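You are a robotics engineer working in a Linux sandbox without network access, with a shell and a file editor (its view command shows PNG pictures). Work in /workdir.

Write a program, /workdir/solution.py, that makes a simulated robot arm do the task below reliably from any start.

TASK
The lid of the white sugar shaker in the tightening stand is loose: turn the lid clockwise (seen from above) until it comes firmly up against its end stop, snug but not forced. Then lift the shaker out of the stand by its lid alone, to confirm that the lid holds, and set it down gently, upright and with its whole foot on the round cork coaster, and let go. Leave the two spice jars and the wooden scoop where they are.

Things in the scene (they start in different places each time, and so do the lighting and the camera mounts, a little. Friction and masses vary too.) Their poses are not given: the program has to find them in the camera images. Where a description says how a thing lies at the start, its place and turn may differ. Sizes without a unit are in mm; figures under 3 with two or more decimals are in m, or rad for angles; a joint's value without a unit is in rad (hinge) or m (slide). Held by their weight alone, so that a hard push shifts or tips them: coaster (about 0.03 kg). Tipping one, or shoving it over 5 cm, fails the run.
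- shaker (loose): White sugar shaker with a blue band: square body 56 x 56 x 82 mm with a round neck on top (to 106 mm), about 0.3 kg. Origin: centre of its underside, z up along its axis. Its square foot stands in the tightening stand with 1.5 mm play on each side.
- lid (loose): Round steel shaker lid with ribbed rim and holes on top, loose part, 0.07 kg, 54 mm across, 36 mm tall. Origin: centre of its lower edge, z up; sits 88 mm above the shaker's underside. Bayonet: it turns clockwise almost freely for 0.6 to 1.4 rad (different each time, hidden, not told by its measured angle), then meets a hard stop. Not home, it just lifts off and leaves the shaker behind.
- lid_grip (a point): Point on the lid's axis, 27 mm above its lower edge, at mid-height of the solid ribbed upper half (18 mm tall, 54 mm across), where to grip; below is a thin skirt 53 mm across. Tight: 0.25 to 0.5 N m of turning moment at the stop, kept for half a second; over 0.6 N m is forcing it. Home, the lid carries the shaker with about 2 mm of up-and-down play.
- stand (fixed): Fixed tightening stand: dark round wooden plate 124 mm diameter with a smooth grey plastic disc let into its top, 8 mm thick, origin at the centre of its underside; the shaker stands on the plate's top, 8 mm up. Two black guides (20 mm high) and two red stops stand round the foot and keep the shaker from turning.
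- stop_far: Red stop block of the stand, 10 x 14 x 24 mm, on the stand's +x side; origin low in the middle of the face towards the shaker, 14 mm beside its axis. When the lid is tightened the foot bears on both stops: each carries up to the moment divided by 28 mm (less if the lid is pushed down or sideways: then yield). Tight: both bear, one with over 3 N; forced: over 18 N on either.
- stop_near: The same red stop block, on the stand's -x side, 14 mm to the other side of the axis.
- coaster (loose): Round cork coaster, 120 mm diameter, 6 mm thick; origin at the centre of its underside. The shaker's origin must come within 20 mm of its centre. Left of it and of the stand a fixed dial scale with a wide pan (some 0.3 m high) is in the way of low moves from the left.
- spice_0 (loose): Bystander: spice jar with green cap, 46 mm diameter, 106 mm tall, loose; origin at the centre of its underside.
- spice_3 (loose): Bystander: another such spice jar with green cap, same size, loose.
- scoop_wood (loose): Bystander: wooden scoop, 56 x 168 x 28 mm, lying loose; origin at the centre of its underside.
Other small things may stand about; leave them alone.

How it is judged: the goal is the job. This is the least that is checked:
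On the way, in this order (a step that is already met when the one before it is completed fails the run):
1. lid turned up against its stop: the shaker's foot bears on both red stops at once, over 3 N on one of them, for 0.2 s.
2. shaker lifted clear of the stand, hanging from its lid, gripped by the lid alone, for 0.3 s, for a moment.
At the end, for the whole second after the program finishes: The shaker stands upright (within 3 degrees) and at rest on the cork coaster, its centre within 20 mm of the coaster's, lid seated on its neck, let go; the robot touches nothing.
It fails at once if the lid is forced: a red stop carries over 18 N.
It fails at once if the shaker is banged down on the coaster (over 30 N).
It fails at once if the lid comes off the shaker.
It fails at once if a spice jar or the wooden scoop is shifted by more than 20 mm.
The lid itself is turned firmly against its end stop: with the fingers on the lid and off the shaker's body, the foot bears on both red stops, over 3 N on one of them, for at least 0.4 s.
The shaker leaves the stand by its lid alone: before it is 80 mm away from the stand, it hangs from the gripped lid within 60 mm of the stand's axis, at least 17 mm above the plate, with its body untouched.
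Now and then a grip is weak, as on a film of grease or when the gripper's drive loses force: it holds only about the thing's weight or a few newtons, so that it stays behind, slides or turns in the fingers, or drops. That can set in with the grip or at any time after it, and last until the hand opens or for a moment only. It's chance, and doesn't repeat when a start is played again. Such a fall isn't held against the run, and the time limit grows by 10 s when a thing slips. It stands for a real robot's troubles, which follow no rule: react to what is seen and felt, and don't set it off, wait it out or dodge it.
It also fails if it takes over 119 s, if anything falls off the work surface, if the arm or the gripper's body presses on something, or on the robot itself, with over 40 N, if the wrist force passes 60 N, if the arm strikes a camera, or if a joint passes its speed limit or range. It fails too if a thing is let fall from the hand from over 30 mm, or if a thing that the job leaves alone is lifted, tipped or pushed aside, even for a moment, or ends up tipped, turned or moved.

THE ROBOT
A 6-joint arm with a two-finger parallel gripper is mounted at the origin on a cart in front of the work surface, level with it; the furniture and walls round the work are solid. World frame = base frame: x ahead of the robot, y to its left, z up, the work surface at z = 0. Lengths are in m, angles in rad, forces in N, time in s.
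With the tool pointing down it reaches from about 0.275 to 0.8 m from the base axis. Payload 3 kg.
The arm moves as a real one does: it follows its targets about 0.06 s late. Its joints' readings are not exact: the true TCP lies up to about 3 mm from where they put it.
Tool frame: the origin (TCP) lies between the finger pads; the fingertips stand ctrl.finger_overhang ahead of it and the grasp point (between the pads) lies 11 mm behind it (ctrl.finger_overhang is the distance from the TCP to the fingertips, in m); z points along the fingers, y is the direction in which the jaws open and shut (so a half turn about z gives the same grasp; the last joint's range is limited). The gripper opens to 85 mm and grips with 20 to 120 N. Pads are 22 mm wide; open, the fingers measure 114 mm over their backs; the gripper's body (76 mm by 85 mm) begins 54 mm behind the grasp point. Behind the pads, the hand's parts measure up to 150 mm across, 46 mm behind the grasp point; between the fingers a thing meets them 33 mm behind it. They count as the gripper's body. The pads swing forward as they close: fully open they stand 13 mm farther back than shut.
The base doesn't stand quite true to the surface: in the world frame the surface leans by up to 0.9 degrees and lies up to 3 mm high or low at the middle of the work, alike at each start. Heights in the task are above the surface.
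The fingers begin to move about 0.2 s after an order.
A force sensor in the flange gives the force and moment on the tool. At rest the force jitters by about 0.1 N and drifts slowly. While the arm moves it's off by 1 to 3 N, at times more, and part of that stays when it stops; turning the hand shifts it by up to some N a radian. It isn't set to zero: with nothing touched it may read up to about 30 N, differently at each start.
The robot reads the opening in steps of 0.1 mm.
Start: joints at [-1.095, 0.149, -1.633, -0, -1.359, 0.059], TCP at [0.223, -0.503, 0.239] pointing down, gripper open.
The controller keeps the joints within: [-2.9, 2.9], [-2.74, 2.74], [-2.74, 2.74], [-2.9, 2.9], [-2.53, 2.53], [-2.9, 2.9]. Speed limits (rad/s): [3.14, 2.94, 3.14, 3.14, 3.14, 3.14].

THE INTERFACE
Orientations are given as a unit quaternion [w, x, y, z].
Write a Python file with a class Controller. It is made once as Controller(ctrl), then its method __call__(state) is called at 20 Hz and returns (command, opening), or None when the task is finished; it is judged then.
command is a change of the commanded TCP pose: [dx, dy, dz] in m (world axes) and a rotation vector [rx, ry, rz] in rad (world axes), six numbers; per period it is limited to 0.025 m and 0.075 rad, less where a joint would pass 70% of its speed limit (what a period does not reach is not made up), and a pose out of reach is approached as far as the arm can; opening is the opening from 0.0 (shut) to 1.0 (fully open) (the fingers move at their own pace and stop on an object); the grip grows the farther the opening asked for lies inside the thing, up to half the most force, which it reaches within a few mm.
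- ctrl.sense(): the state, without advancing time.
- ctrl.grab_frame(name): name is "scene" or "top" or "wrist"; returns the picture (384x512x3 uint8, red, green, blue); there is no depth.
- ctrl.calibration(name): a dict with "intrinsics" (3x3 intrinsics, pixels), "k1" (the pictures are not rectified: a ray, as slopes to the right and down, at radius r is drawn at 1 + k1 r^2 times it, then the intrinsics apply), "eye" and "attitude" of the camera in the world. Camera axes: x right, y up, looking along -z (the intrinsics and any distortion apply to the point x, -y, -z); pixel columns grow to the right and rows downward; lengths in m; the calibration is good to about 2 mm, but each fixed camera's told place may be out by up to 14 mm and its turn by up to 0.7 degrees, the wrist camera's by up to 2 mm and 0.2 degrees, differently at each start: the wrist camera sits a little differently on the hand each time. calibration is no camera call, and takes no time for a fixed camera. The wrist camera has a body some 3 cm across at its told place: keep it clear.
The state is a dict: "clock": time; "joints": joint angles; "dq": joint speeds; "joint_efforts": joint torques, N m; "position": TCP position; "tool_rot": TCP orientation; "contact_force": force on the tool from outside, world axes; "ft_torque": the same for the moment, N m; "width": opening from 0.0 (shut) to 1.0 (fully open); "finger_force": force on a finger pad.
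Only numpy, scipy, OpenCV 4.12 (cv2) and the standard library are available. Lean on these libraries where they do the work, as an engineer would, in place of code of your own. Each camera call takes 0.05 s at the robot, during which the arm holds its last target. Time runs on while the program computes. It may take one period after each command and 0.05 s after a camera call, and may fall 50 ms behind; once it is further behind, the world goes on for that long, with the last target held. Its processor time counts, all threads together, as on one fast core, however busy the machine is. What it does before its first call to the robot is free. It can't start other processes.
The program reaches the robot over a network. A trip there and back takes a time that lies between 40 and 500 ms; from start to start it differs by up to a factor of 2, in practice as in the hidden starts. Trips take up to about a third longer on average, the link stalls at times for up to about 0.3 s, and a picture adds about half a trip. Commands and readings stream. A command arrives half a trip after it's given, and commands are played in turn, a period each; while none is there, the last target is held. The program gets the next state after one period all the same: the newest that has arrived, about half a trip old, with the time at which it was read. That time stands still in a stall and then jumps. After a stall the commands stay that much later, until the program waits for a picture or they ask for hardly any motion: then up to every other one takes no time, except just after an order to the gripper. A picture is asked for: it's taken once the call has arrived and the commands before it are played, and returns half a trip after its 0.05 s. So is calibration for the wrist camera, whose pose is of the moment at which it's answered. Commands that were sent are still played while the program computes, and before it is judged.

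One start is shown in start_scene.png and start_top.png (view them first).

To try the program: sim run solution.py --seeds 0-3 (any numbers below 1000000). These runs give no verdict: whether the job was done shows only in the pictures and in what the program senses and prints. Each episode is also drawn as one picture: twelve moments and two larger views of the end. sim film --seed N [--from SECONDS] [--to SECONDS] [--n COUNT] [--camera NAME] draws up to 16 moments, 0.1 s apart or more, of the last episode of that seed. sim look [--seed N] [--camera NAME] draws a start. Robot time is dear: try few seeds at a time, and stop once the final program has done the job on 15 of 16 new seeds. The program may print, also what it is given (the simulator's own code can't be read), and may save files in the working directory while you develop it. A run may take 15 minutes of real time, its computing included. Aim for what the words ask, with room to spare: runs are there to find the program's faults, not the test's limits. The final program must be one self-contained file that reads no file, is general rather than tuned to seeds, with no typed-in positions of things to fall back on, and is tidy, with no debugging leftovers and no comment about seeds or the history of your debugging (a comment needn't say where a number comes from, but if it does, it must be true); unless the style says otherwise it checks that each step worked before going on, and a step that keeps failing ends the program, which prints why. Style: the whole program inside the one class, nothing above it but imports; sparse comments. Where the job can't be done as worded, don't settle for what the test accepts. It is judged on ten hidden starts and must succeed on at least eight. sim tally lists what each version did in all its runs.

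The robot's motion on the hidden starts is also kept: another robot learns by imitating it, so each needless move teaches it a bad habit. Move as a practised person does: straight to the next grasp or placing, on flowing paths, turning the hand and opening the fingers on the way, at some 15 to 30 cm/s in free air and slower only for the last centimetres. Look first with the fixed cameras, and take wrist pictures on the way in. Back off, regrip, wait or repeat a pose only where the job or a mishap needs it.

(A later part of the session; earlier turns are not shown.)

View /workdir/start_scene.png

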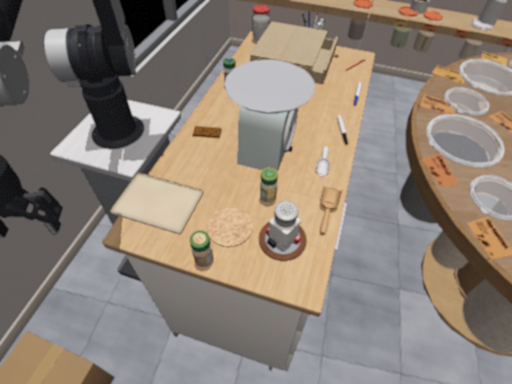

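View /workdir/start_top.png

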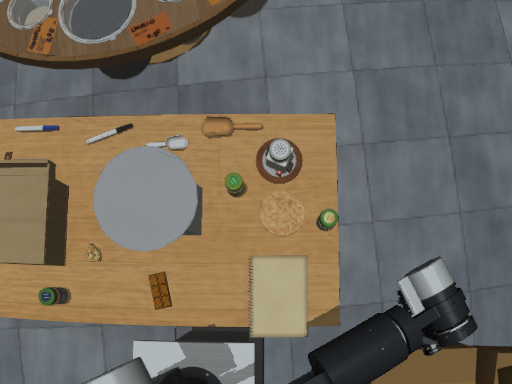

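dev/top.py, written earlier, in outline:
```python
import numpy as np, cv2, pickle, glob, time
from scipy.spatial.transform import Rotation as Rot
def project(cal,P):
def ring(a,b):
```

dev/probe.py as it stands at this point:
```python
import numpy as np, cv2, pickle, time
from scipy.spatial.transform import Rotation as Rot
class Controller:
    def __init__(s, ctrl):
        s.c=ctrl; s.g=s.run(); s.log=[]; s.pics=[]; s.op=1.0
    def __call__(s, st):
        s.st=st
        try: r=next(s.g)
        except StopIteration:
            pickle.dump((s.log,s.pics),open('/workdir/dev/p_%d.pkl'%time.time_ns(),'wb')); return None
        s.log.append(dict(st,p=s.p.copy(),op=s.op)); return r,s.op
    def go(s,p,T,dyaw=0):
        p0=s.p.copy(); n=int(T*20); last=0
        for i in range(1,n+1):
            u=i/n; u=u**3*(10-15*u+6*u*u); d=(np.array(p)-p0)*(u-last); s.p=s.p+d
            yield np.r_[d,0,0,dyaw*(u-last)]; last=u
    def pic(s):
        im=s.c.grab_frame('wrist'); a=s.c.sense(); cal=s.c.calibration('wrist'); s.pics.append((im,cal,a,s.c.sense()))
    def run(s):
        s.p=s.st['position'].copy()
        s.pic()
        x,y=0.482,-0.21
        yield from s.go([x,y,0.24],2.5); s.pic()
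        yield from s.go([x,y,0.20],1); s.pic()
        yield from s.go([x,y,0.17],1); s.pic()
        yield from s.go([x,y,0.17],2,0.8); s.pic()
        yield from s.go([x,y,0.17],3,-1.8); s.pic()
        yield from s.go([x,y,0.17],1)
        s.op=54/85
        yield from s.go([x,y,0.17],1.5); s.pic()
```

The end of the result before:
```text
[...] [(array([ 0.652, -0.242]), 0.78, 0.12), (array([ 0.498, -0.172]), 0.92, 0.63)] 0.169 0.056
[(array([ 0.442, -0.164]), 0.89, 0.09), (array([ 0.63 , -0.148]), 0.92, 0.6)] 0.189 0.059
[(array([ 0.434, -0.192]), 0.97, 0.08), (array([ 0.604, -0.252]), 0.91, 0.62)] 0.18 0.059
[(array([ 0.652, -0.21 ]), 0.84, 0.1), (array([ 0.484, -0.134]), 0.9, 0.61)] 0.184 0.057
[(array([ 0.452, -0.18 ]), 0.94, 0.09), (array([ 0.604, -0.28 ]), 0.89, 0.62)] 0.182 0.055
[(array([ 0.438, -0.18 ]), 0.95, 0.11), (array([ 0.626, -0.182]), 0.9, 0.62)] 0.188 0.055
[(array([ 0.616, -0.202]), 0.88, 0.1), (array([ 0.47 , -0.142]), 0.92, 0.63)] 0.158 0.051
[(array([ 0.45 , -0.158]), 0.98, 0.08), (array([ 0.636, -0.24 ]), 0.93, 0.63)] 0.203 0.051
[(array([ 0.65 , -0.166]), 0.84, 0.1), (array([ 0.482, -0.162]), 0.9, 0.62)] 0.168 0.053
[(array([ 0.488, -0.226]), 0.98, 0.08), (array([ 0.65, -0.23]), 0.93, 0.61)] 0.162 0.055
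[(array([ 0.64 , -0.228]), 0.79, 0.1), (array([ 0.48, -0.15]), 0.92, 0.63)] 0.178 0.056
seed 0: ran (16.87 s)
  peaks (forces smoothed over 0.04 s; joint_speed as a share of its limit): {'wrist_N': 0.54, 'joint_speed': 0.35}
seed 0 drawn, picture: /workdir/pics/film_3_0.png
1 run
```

```bash
cd /workdir; python3 - <<'E'
import pickle,glob,cv2,numpy as np
from scipy.spatial.transform import Rotation as Rot
np.set_printoptions(precision=4,suppress=True,linewidth=200)
log,pics=pickle.load(open(sorted(glob.glob('dev/p_*'))[-1],'rb'))
cv2.imwrite('dev/P.png',np.vstack([np.hstack([p[0] for p in pics[i:i+3]]) for i in (1,4)])[...,::-1])
cv2.imwrite('dev/P1.png',cv2.resize(pics[2][0],None,fx=3,fy=3,interpolation=cv2.INTER_CUBIC)[...,::-1])
for im,cal,a,b in pics:
    R=Rot.from_quat(b['tool_rot'],scalar_first=True); C=Rot.from_quat(cal['attitude'],scalar_first=True)
    print(a['clock'],b['clock'],a['position'],b['position'],R.inv().apply(cal['eye']-b['position']),(R.inv()*C).as_rotvec(),b['joints'])
for l in log[::4]: print('%.2f'%l['clock'],l['position'],l['p'],l['contact_force'].round(2),l['ft_torque'].round(3),round(l['joint_efforts'][5],3),round(l['width'],3))
E
```

View /workdir/dev/P.png

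View /workdir/dev/P1.png

View /workdir/pics/film_3_0.png

```text
0.2333 0.4333 [ 0.2226 -0.5027  0.2388] [ 0.2226 -0.5027  0.2387] [ 0.0834  0.0086 -0.1349] [2.0421 2.0388 0.3446] [-1.0951  0.1496 -1.6336  0.0001 -1.3595  0.0589]
3.2417 3.4333 [ 0.4822 -0.2101  0.2405] [ 0.4823 -0.2102  0.2406] [ 0.0834  0.0086 -0.1349] [2.0422 2.0387 0.3447] [-0.3495  0.0852 -1.6999  0.0001 -1.3557  0.8045]
4.7583 4.9333 [ 0.4821 -0.2101  0.2004] [ 0.4821 -0.2101  0.2004] [ 0.0833  0.0086 -0.1349] [2.0421 2.0387 0.3446] [-0.3495  0.1129 -1.7524  0.0001 -1.2765  0.8045]
6.275 6.4417 [ 0.4821 -0.2101  0.1703] [ 0.4821 -0.2101  0.1703] [ 0.0834  0.0086 -0.1349] [2.0421 2.0387 0.3447] [-0.3495  0.1388 -1.787   0.0001 -1.2161  0.8045]
8.7833 8.9583 [ 0.4821 -0.2101  0.1704] [ 0.4821 -0.2101  0.1703] [ 0.0834  0.0086 -0.1349] [2.0421 2.0388 0.3446] [-0.3495  0.1388 -1.787   0.0001 -1.2161  0.0043]
12.2833 12.4667 [ 0.4821 -0.2101  0.1703] [ 0.4821 -0.2101  0.1703] [ 0.0834  0.0086 -0.1349] [2.0421 2.0387 0.3447] [-0.3495  0.1388 -1.787   0.0001 -1.2161  1.8044]
15.2917 15.4833 [ 0.4821 -0.2101  0.1703] [ 0.4821 -0.2101  0.1703] [ 0.0834  0.0086 -0.1349] [2.0421 2.0388 0.3447] [-0.3494  0.1388 -1.787   0.0001 -1.2161  1.8044]
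0.00 [ 0.2226 -0.5027  0.2388] [ 0.2226 -0.5027  0.2388] [  3.43   6.15 -10.27] [ 0.198 -0.021  0.055] 0.004 1.0
0.62 [ 0.2226 -0.5027  0.2387] [ 0.2248 -0.5002  0.2388] [  3.3    6.11 -10.38] [ 0.192 -0.025  0.053] 0.002 1.0
0.82 [ 0.2226 -0.5027  0.2388] [ 0.2339 -0.4899  0.2388] [  3.27   6.08 -10.3 ] [ 0.207 -0.03   0.057] 0.79 1.0
1.03 [ 0.228  -0.4986  0.2401] [ 0.2522 -0.4692  0.2389] [ 3.22  6.26 -9.66] [ 0.183 -0.006  0.054] 0.833 1.0
1.23 [ 0.2421 -0.4802  0.2396] [ 0.2796 -0.4383  0.239 ] [  2.75   5.98 -10.95] [0.174 0.008 0.06 ] 0.882 1.0
1.42 [ 0.2638 -0.4562  0.2397] [ 0.314  -0.3995  0.2392] [  2.29   6.04 -11.37] [0.186 0.023 0.058] 0.93 1.0
1.62 [ 0.296  -0.4197  0.24  ] [ 0.3523 -0.3563  0.2394] [ 3.15  7.02 -9.42] [0.195 0.006 0.045] 0.966 1.0
1.83 [ 0.3343 -0.3764  0.2404] [ 0.3905 -0.3132  0.2396] [  2.82   6.42 -10.67] [0.202 0.015 0.057] 0.972 1.0
2.03 [ 0.3731 -0.3326  0.2408] [ 0.425  -0.2744  0.2397] [  4.14   6.67 -10.18] [ 0.208 -0.003  0.059] 0.983 1.0
2.23 [ 0.4075 -0.2896  0.2408] [ 0.4523 -0.2435  0.2399] [  2.76   7.07 -10.36] [0.234 0.022 0.056] 0.951 1.0
2.42 [ 0.437  -0.2558  0.2415] [ 0.4707 -0.2228  0.2399] [  3.22   6.43 -11.06] [ 0.213 -0.018  0.06 ] 0.91 1.0
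2.63 [ 0.4614 -0.2291  0.2416] [ 0.4798 -0.2125  0.24  ] [  3.33   6.18 -10.5 ] [ 0.22  -0.024  0.053] 0.863 1.0
2.83 [ 0.4768 -0.2154  0.2409] [ 0.482 -0.21   0.24 ] [  3.53   6.63 -10.42] [ 0.208 -0.023  0.071] 0.797 1.0
3.53 [ 0.4823 -0.2102  0.2407] [ 0.482  -0.21    0.2389] [  3.23   6.46 -10.38] [ 0.207 -0.005  0.054] 0.717 1.0
3.73 [ 0.4823 -0.2102  0.2407] [ 0.482  -0.21    0.2306] [  3.14   6.29 -10.62] [0.201 0.011 0.062] 0.655 1.0
3.92 [ 0.4825 -0.2103  0.239 ] [ 0.482  -0.21    0.2163] [  2.56   6.55 -10.06] [0.218 0.013 0.062] 0.619 1.0
4.12 [ 0.483  -0.2104  0.2253] [ 0.482  -0.21    0.2041] [  3.46   5.16 -10.42] [ 0.202 -0.026  0.061] 0.562 1.0
4.33 [ 0.4821 -0.2101  0.2088] [ 0.482 -0.21   0.2  ] [  2.6    6.33 -10.66] [0.212 0.01  0.069] 0.523 1.0
5.03 [ 0.4821 -0.2101  0.2004] [ 0.482  -0.21    0.1992] [  2.88   6.32 -10.22] [0.209 0.003 0.057] 0.375 1.0
5.24 [ 0.4821 -0.2101  0.2004] [ 0.482  -0.21    0.1929] [  2.88   6.23 -10.1 ] [ 0.203 -0.009  0.059] 0.32 1.0
5.44 [ 0.4824 -0.2102  0.1977] [ 0.482  -0.21    0.1822] [ 2.92  5.92 -9.61] [ 0.177 -0.006  0.057] 0.269 1.0
5.63 [ 0.4822 -0.2101  0.1883] [ 0.482  -0.21    0.1731] [  2.59   6.72 -10.22] [ 0.209 -0.012  0.058] 0.248 1.0
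5.83 [ 0.482  -0.2101  0.1771] [ 0.482 -0.21   0.17 ] [  3.52   6.31 -10.71] [ 0.223 -0.007  0.061] 0.199 1.0
6.53 [ 0.4821 -0.2101  0.1703] [ 0.482 -0.21   0.17 ] [  3.21   6.81 -10.81] [ 0.228 -0.004  0.051] 0.033 1.0
6.74 [ 0.4821 -0.2101  0.1704] [ 0.482 -0.21   0.17 ] [  3.27   6.92 -10.6 ] [ 0.224 -0.011  0.061] -0.383 1.0
6.93 [ 0.4821 -0.2101  0.1703] [ 0.482 -0.21   0.17 ] [ 3.19  6.76 -9.84] [ 0.219 -0.008  0.065] -0.849 1.0
7.14 [ 0.4821 -0.2101  0.1704] [ 0.482 -0.21   0.17 ] [ 2.73  6.86 -9.41] [0.201 0.008 0.069] -0.939 1.0
7.33 [ 0.4821 -0.2101  0.1703] [ 0.482 -0.21   0.17 ] [  2.83   6.35 -10.35] [0.182 0.017 0.05 ] -0.998 1.0
7.54 [ 0.4821 -0.2101  0.1704] [ 0.482 -0.21   0.17 ] [  1.91   7.31 -10.5 ] [0.186 0.047 0.055] -1.038 1.0
7.74 [ 0.4821 -0.2101  0.1703] [ 0.482 -0.21   0.17 ] [  0.79   6.8  -10.07] [0.173 0.038 0.053] -1.032 1.0
7.93 [ 0.4821 -0.2101  0.1703] [ 0.482 -0.21   0.17 ] [  0.42   6.99 -10.16] [0.159 0.067 0.035] -0.995 1.0
8.13 [ 0.4821 -0.2101  0.1704] [ 0.482 -0.21   0.17 ] [ -0.41   5.49 -10.5 ] [0.134 0.088 0.04 ] -0.902 1.0
8.34 [ 0.4821 -0.2101  0.1704] [ 0.482 -0.21   0.17 ] [-0.97  5.14 -9.19] [0.117 0.085 0.047] -0.847 1.0
9.06 [ 0.4821 -0.2101  0.1703] [ 0.482 -0.21   0.17 ] [ -0.75   5.61 -10.29] [0.108 0.084 0.024] -0.738 1.0
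9.26 [ 0.4821 -0.2101  0.1704] [ 0.482 -0.21   0.17 ] [ -0.93   5.4  -10.22] [0.099 0.082 0.039] -0.453 1.0
9.45 [ 0.4821 -0.2101  0.1703] [ 0.482 -0.21   0.17 ] [ -0.97   5.42 -10.29] [0.104 0.096 0.04 ] 0.842 1.0
9.66 [ 0.4821 -0.2101  0.1704] [ 0.482 -0.21   0.17 ] [-0.46  4.63 -9.97] [0.099 0.098 0.047] 0.953 1.0
9.86 [ 0.4821 -0.2101  0.1704] [ 0.482 -0.21   0.17 ] [ -0.84   5.81 -10.12] [0.137 0.079 0.034] 0.989 1.0
10.04 [ 0.4821 -0.2101  0.1703] [ 0.482 -0.21   0.17 ] [  0.19   6.88 -10.33] [0.153 0.068 0.037] 1.074 1.0
10.26 [ 0.4821 -0.2101  0.1703] [ 0.482 -0.21   0.17 ] [  0.28   6.26 -10.64] [0.152 0.05  0.038] 1.139 1.0
10.45 [ 0.4821 -0.2101  0.1703] [ 0.482 -0.21   0.17 ] [  2.03   7.35 -10.75] [0.205 0.028 0.068] 1.174 1.0
10.66 [ 0.4821 -0.2101  0.1703] [ 0.482 -0.21   0.17 ] [ 4.5   5.22 -9.79] [ 0.194 -0.03   0.041] 1.18 1.0
10.86 [ 0.4821 -0.2101  0.1703] [ 0.482 -0.21   0.17 ] [  4.07   5.51 -10.34] [ 0.224 -0.052  0.074] 1.164 1.0
11.06 [ 0.4821 -0.2101  0.1704] [ 0.482 -0.21   0.17 ] [ 5.92  5.28 -9.85] [ 0.207 -0.099  0.059] 1.131 1.0
11.25 [ 0.4821 -0.2101  0.1703] [ 0.482 -0.21   0.17 ] [ 5.99  4.88 -9.96] [ 0.21  -0.106  0.065] 1.047 1.0
11.46 [ 0.4821 -0.2101  0.1704] [ 0.482 -0.21   0.17 ] [  7.38   3.53 -10.66] [ 0.195 -0.156  0.077] 0.969 1.0
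11.66 [ 0.4821 -0.2101  0.1704] [ 0.482 -0.21   0.17 ] [ 7.04  3.17 -9.69] [ 0.184 -0.163  0.082] 0.902 1.0
11.85 [ 0.4821 -0.2101  0.1703] [ 0.482 -0.21   0.17 ] [  6.98   2.86 -10.19] [ 0.183 -0.169  0.068] 0.825 1.0
12.57 [ 0.4821 -0.2101  0.1703] [ 0.482 -0.21   0.17 ] [  7.36   3.21 -10.57] [ 0.187 -0.181  0.08 ] 0.751 1.0
12.76 [ 0.4821 -0.2101  0.1703] [ 0.482 -0.21   0.17 ] [  7.36   3.04 -10.22] [ 0.189 -0.185  0.082] 0.707 1.0
12.96 [ 0.4821 -0.2101  0.1703] [ 0.482 -0.21   0.17 ] [  7.51   3.17 -10.28] [ 0.182 -0.17   0.07 ] 0.705 1.0
13.17 [ 0.4821 -0.2101  0.1703] [ 0.482 -0.21   0.17 ] [  7.33   3.39 -10.21] [ 0.182 -0.182  0.083] 0.681 1.0
13.37 [ 0.4821 -0.2101  0.1703] [ 0.482 -0.21   0.17 ] [  7.22   3.23 -10.27] [ 0.192 -0.183  0.071] 0.656 1.0
13.56 [ 0.4821 -0.2101  0.1704] [ 0.482 -0.21   0.17 ] [  7.22   2.96 -10.21] [ 0.176 -0.181  0.069] 0.633 1.0
13.77 [ 0.4821 -0.2101  0.1703] [ 0.482 -0.21   0.17 ] [  7.23   3.26 -10.19] [ 0.191 -0.184  0.091] 0.611 1.0
13.97 [ 0.4821 -0.2101  0.1703] [ 0.482 -0.21   0.17 ] [  7.11   3.06 -10.28] [ 0.202 -0.164  0.087] 0.617 0.831
14.17 [ 0.4821 -0.2101  0.1703] [ 0.482 -0.21   0.17 ] [  7.19   3.43 -10.22] [ 0.19  -0.189  0.078] 0.632 0.636
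14.36 [ 0.4821 -0.2101  0.1703] [ 0.482 -0.21   0.17 ] [  7.08   3.16 -10.43] [ 0.201 -0.17   0.078] 0.621 0.636
14.57 [ 0.4821 -0.2101  0.1703] [ 0.482 -0.21   0.17 ] [  7.26   3.13 -10.  ] [ 0.173 -0.181  0.071] 0.612 0.636
14.77 [ 0.4821 -0.2101  0.1703] [ 0.482 -0.21   0.17 ] [  7.4    3.24 -10.31] [ 0.176 -0.181  0.078] 0.618 0.636
```

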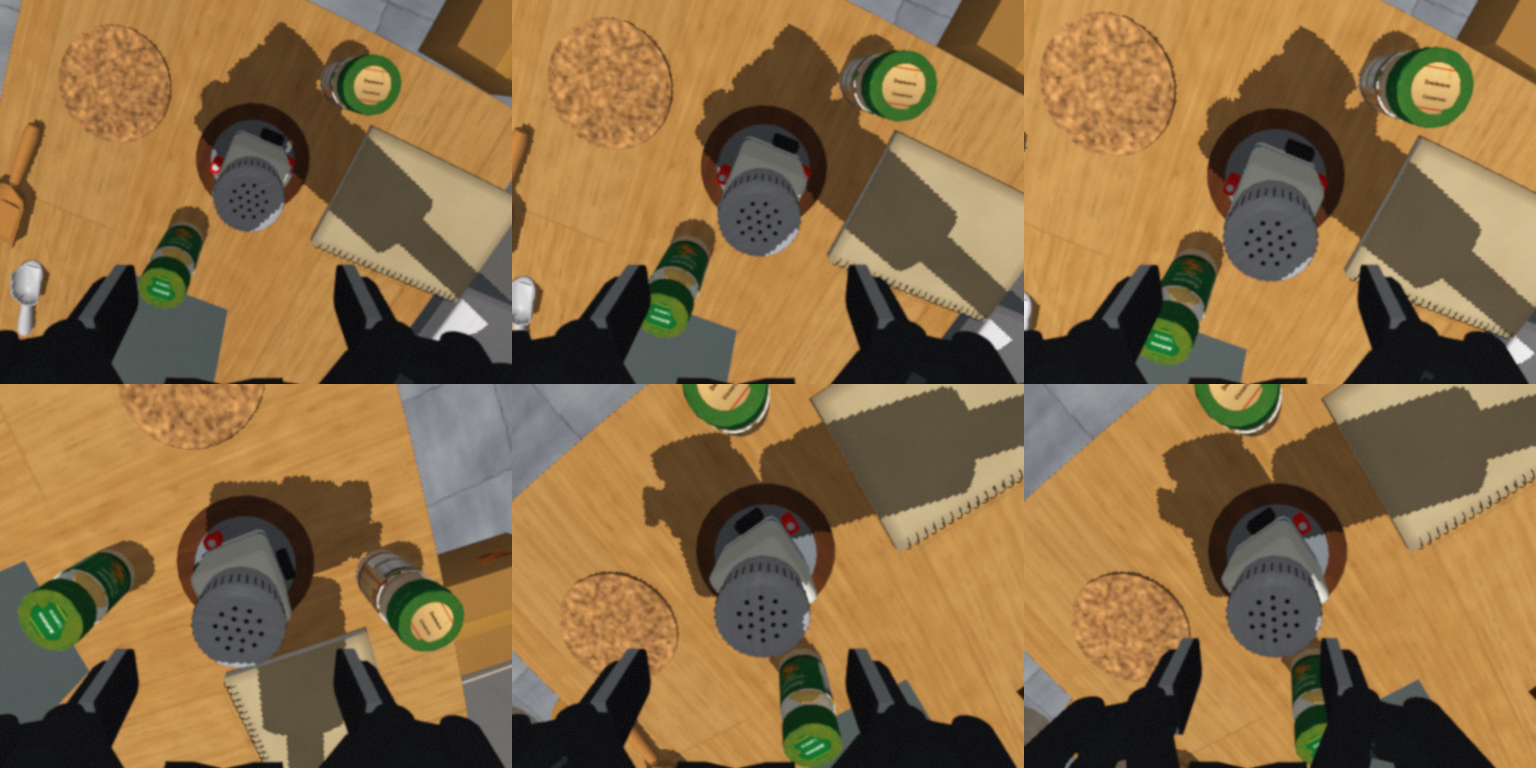

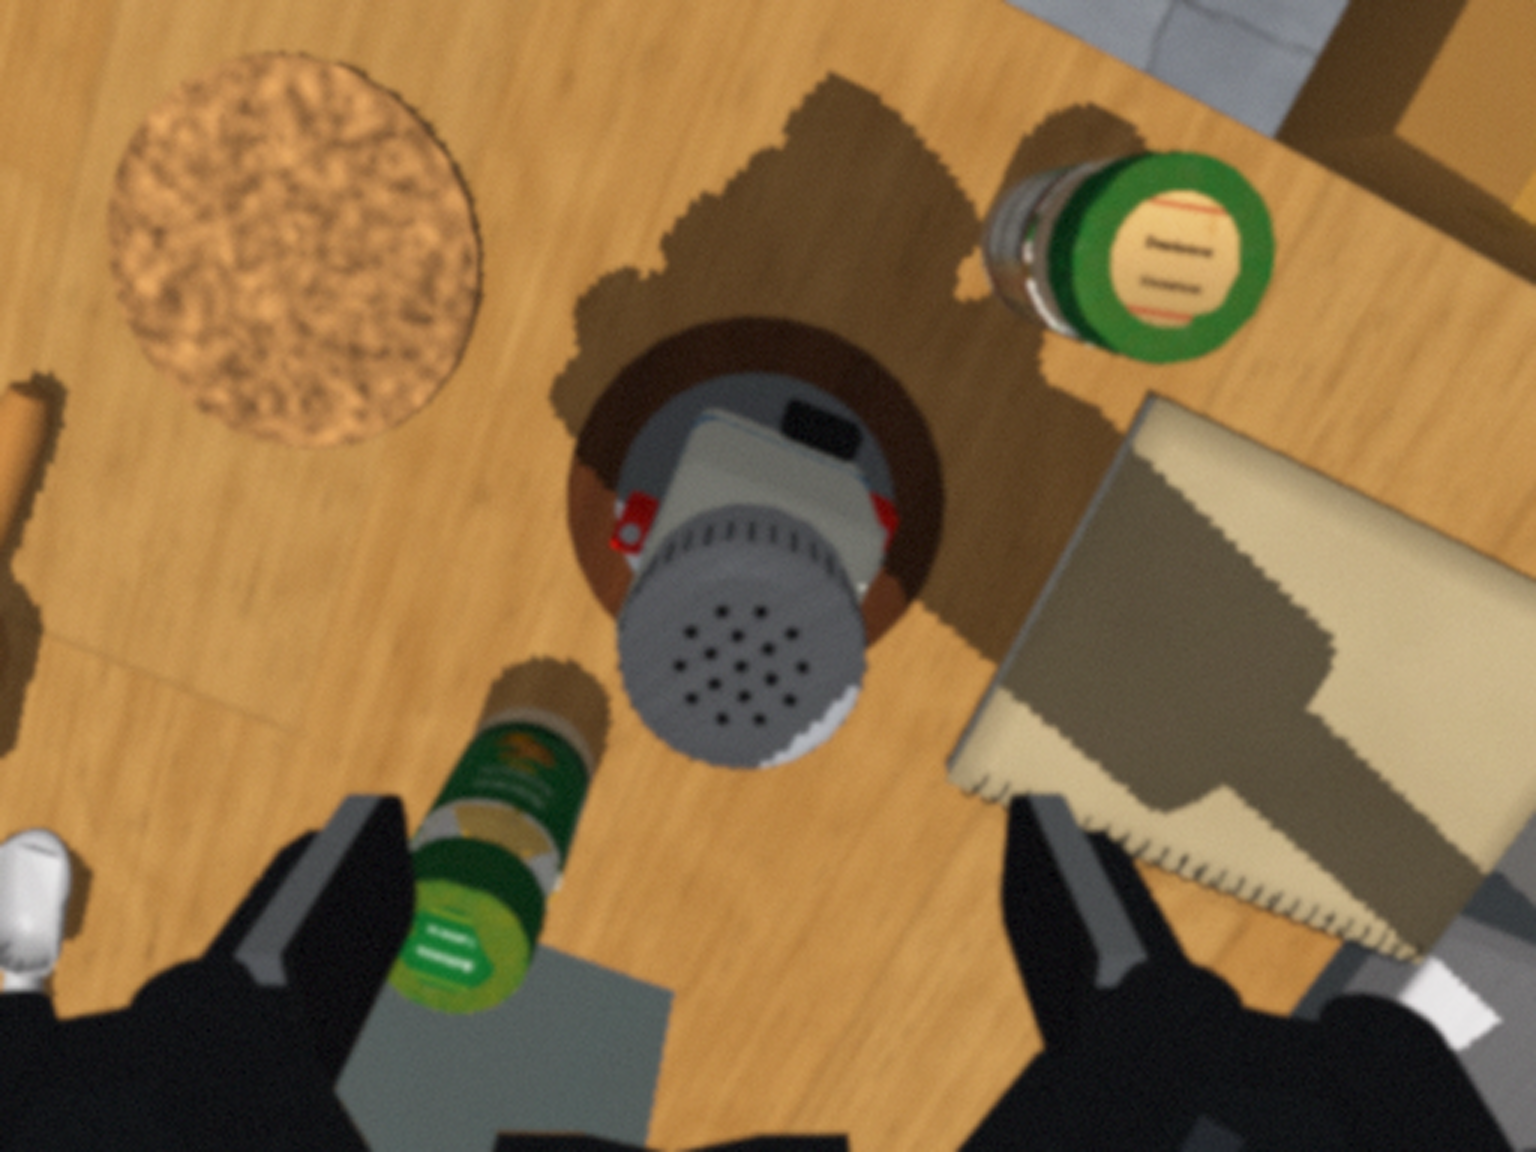

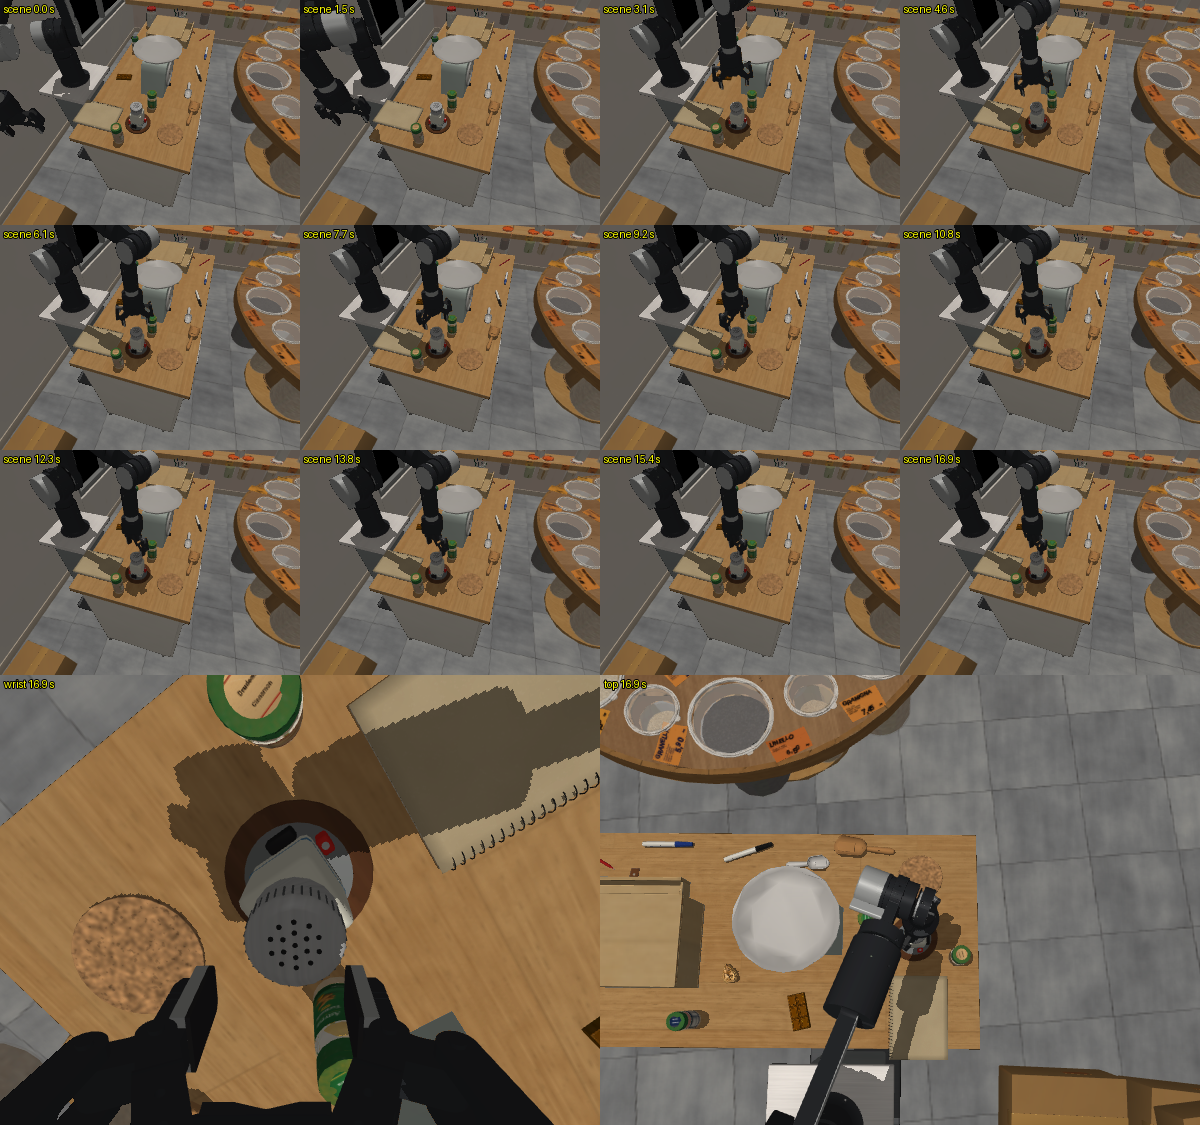

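```bash
cd /workdir; cat > dev/holes.py <<'E'
import pickle,glob,cv2,numpy as np,time
from scipy.spatial.transform import Rotation as Rot
from scipy.optimize import least_squares
from top import project
np.set_printoptions(precision=4,suppress=True,linewidth=200)
def back(cal,px,z):
    K=cal['intrinsics']
    s=cv2.undistortPoints(np.float64(px).reshape(-1,1,2),K,np.array([cal['k1'],0,0,0]))[:,0]
    d=Rot.from_quat(cal['attitude'],scalar_first=True).apply(np.c_[s[:,0],-s[:,1],-np.ones(len(s))])
    return cal['eye']+d*((z-cal['eye'][2])/d[:,2:])
def spots(im):
    g=cv2.GaussianBlur(im.astype(np.float32).mean(2),(0,0),0.8)+4
    bg=cv2.morphologyEx(g,cv2.MORPH_CLOSE,cv2.getStructuringElement(cv2.MORPH_ELLIPSE,(9,9)))
    d=1-g/bg
    pk=(d>=cv2.dilate(d,np.ones((5,5))))&(d>0.3)
    pk[:4]=pk[-4:]=False;pk[:,:4]=pk[:,-4:]=False
    o=[]
    yy,xx=np.mgrid[-3:4,-3:4]
    for y,x in zip(*np.nonzero(pk)):
        w=np.maximum(d[y-3:y+4,x-3:x+4]-0.4*d[y,x],0); o.append([x+(w*xx).sum()/w.sum(),y+(w*yy).sum()/w.sum(),d[y,x]])
    return np.array(o)
if __name__=='__main__':
    log,pics=pickle.load(open(sorted(glob.glob('p_*'))[-1],'rb'))
    obs=[]
    for im,cal,a,b in pics[1:]:
        s=spots(im); P=back(cal,s[:,:2],.132); k=np.hypot(*(P[:,:2]-[.482,-.21]).T)<.022
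        c=P[k].mean(0); r=np.linalg.norm(P[k]-c,axis=1); an=np.arctan2(*(P[k]-c)[:,1::-1].T)
        print(len(s),k.sum(),c,np.sort(r)*1e3,s[k,2].min().round(2))
        obs.append((cal,s[k,:2],P[k]))
    print(np.sort(np.degrees(an[r>.01])).round(1),np.sort(np.degrees(an[(r<.01)&(r>.003)])).round(1))
    for sel in ([0,1,2],[2,3,4]):
      def f(x):
        return np.concatenate([back(obs[i][0],obs[i][1],x[2]).mean(0)[:2]-x[:2] for i in sel])*1e3
      r=least_squares(f,[.48,-.21,.13]);print(r.x,r.fun)
E
cd dev; python3 holes.py
```

```text
82 17 [ 0.4754 -0.2047  0.132 ] [ 0.0585  6.8897  7.0148  7.0149  7.027   7.055   7.1004 12.8994 12.9344 12.9404 12.9798 13.012  13.0123 13.0221 13.0276 13.0724 13.0751] 0.42
91 17 [ 0.4759 -0.2053  0.132 ] [ 0.0098  6.9656  6.9686  6.9749  6.9848  7.0195  7.0361 12.9135 12.9442 12.9593 12.9625 12.9705 13.0052 13.01   13.0109 13.0112 13.0274] 0.51
89 17 [ 0.4758 -0.2056  0.132 ] [ 0.0398  6.9543  6.9627  6.979   7.0004  7.0008  7.0053 12.9092 12.9104 12.925  12.9391 12.9618 12.9618 12.9851 13.0145 13.0397 13.054 ] 0.59
77 17 [ 0.4748 -0.2069  0.132 ] [ 0.0233  6.9546  6.9747  6.9839  7.0098  7.0656  7.0817 12.929  12.9355 12.9531 12.9901 13.0136 13.021  13.0234 13.0316 13.0532 13.0689] 0.57
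95 17 [ 0.4779 -0.2055  0.132 ] [ 0.0509  6.9136  6.9343  6.9542  6.976   6.9849  7.0332 12.8451 12.8836 12.8915 12.8948 12.9277 12.9375 12.9482 12.9494 12.968  12.9766] 0.59
84 17 [ 0.4779 -0.2055  0.132 ] [ 0.0477  6.901   6.9101  6.9508  6.9785  6.9971  6.999  12.8399 12.8747 12.9085 12.9102 12.9148 12.923  12.9517 12.959  12.9611 12.9858] 0.59
[-156.8 -120.9  -84.7  -48.9  -12.9   23.2   59.2   95.5  131.2  167.3] [-120.6  -60.6   -1.2   59.7  118.7  179.4]
[ 0.4746 -0.2024  0.1252] [-0.1489  0.0603  0.2154 -0.1411 -0.0666  0.0808]
[ 0.4767 -0.2076  0.1363] [-0.0896 -0.0569  0.1195 -0.3162 -0.0299  0.3731]
```

```bash
cd /workdir; python3 - <<'E'
s=open('dev/probe.py').read()
s=s[:s.index("    def run(s):")]+'''    def run(s):
        s.p=s.st['position'].copy()
        x,y=0.4769,-0.2074
        yield from s.go([x,y,0.18],2.5)
        s.op=68/85
        yield from s.go([x,y,0.113],1.2); s.pic()
        w=58
        while s.st['finger_force']<4 and w>48:
            s.op=w/85; w-=0.5
            yield from s.go(s.p,0.6)
        s.pic()
        t0=s.st['ft_torque'][2]; a=0; n=0
        while a<1.7 and n<8 and s.st['ft_torque'][2]-t0<0.2:
            v=0.3 if a<0.55 else 0.1
            a+=v*.05; yield np.r_[0,0,0,0,0,-v*.05]
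            n=n+1 if s.st['ft_torque'][2]-t0>0.1 else 0
        yield from s.go(s.p,1); s.pic()
        for k in range(3):
            w-=0.7; s.op=w/85
            yield from s.go(s.p,1)
            for i in range(40):
                if s.st['ft_torque'][2]-t0>0.33: break
                yield np.r_[0,0,0,0,0,-.02*.05]
            yield from s.go(s.p,1)
        for d in ([1,0],[-1,0],[-1,0],[1,0],[0,1],[0,-1],[0,-1],[0,1]):
            yield from s.go(s.p+np.r_[d,0]*.0005,.3); yield from s.go(s.p,.5)
        for i in range(100):
            if s.st['ft_torque'][2]-t0<0.05: break
            yield np.r_[0,0,0,0,0,.03*.05]
        s.pic()
        yield from s.go(s.p+[0,0,.04],2);yield from s.go(s.p,1); s.pic()
        p=s.p+[0,0,-.04]
        yield from s.go(p,3)
        yield from s.go(p+[0,0,-.001],1); yield from s.go(s.p,1)
'''
open('dev/probe2.py','w').write(s.replace("s.log.append(dict(st,p=s.p.copy(),op=s.op))","s.a=getattr(s,'a',0)+r[5];s.log.append(dict(st,p=s.p.copy(),op=s.op,a=s.a))\n        if len(s.log)%40==0: pickle.dump((s.log,s.pics),open('/workdir/dev/p_last.pkl','wb'))\n        pass"))
E
sim run dev/probe2.py --seeds 0
cat > dev/plot.py <<'E'
import pickle,sys,numpy as np,cv2
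from scipy.spatial.transform import Rotation as Rot
def plot(log,out,t0=0,t1=1e9):
    log=[l for l in log if t0<=l['clock']<=t1]
    t=np.array([l['clock'] for l in log]); g=lambda k:np.array([l[k] for l in log])
    R=Rot.from_quat(g('tool_rot'),scalar_first=True).as_matrix(); yaw=np.unwrap(np.arctan2(R[:,1,0],R[:,0,0]))
    rows=[('yaw',yaw[:,None]),('Mz',(g('ft_torque')-g('ft_torque')[0])[:,2:]),('Mxy',(g('ft_torque')-g('ft_torque')[0])[:,:2]),('F',g('contact_force')-g('contact_force')[0]),('grip',g('finger_force')[:,None]),('w mm',np.c_[g('width'),g('op')]*85),('pos mm',(g('position')-np.median(g('position'),0))*1e3)]
    W,H=1700,190; ims=[]
    for n,Y in rows:
        im=np.full((H,W,3),255,np.uint8); lo,hi=Y.min(),Y.max()+1e-6
        X=(70+(t-t[0])/(t[-1]-t[0])*(W-80))
        for s in range(int(t[0])+1,int(t[-1])+1):
            x=int(np.interp(s,t,X)); cv2.line(im,(x,0),(x,H),(225,)*3); cv2.putText(im,str(s),(x,H-2),0,.35,(0,0,0))
        for v in np.linspace(lo,hi,5):
            y=int(H-15-(v-lo)/(hi-lo)*(H-25)); cv2.line(im,(60,y),(W,y),(225,)*3); cv2.putText(im,'%.3f'%v,(0,y+4),0,.4,(0,0,0))
        for j in range(Y.shape[1]): cv2.polylines(im,[np.c_[X,H-15-(Y[:,j]-lo)/(hi-lo)*(H-25)].astype(np.int32)],False,[(0,0,220),(0,150,0),(220,0,0)][j],1,cv2.LINE_AA)
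        cv2.putText(im,n,(80,15),0,.6,(0,0,0)); im[-1]=0; ims.append(im)
    cv2.imwrite(out,np.vstack(ims))
if __name__=='__main__':
    plot(pickle.load(open(sys.argv[1],'rb'))[0],'/workdir/dev/plot.png',*map(float,sys.argv[2:]))
E
python3 dev/plot.py dev/p_last.pkl 4
```

View /workdir/dev/plot.png

```text
seed 0: stopped at 41.53 s: the force at the wrist passed 60 N (41.53 s)
  peaks (forces smoothed over 0.04 s; joint_speed as a share of its limit): {'wrist_N': 60.7, 'joint_speed': 0.19}
seed 0 drawn, picture: /workdir/pics/film_4_0.png
1 run
```

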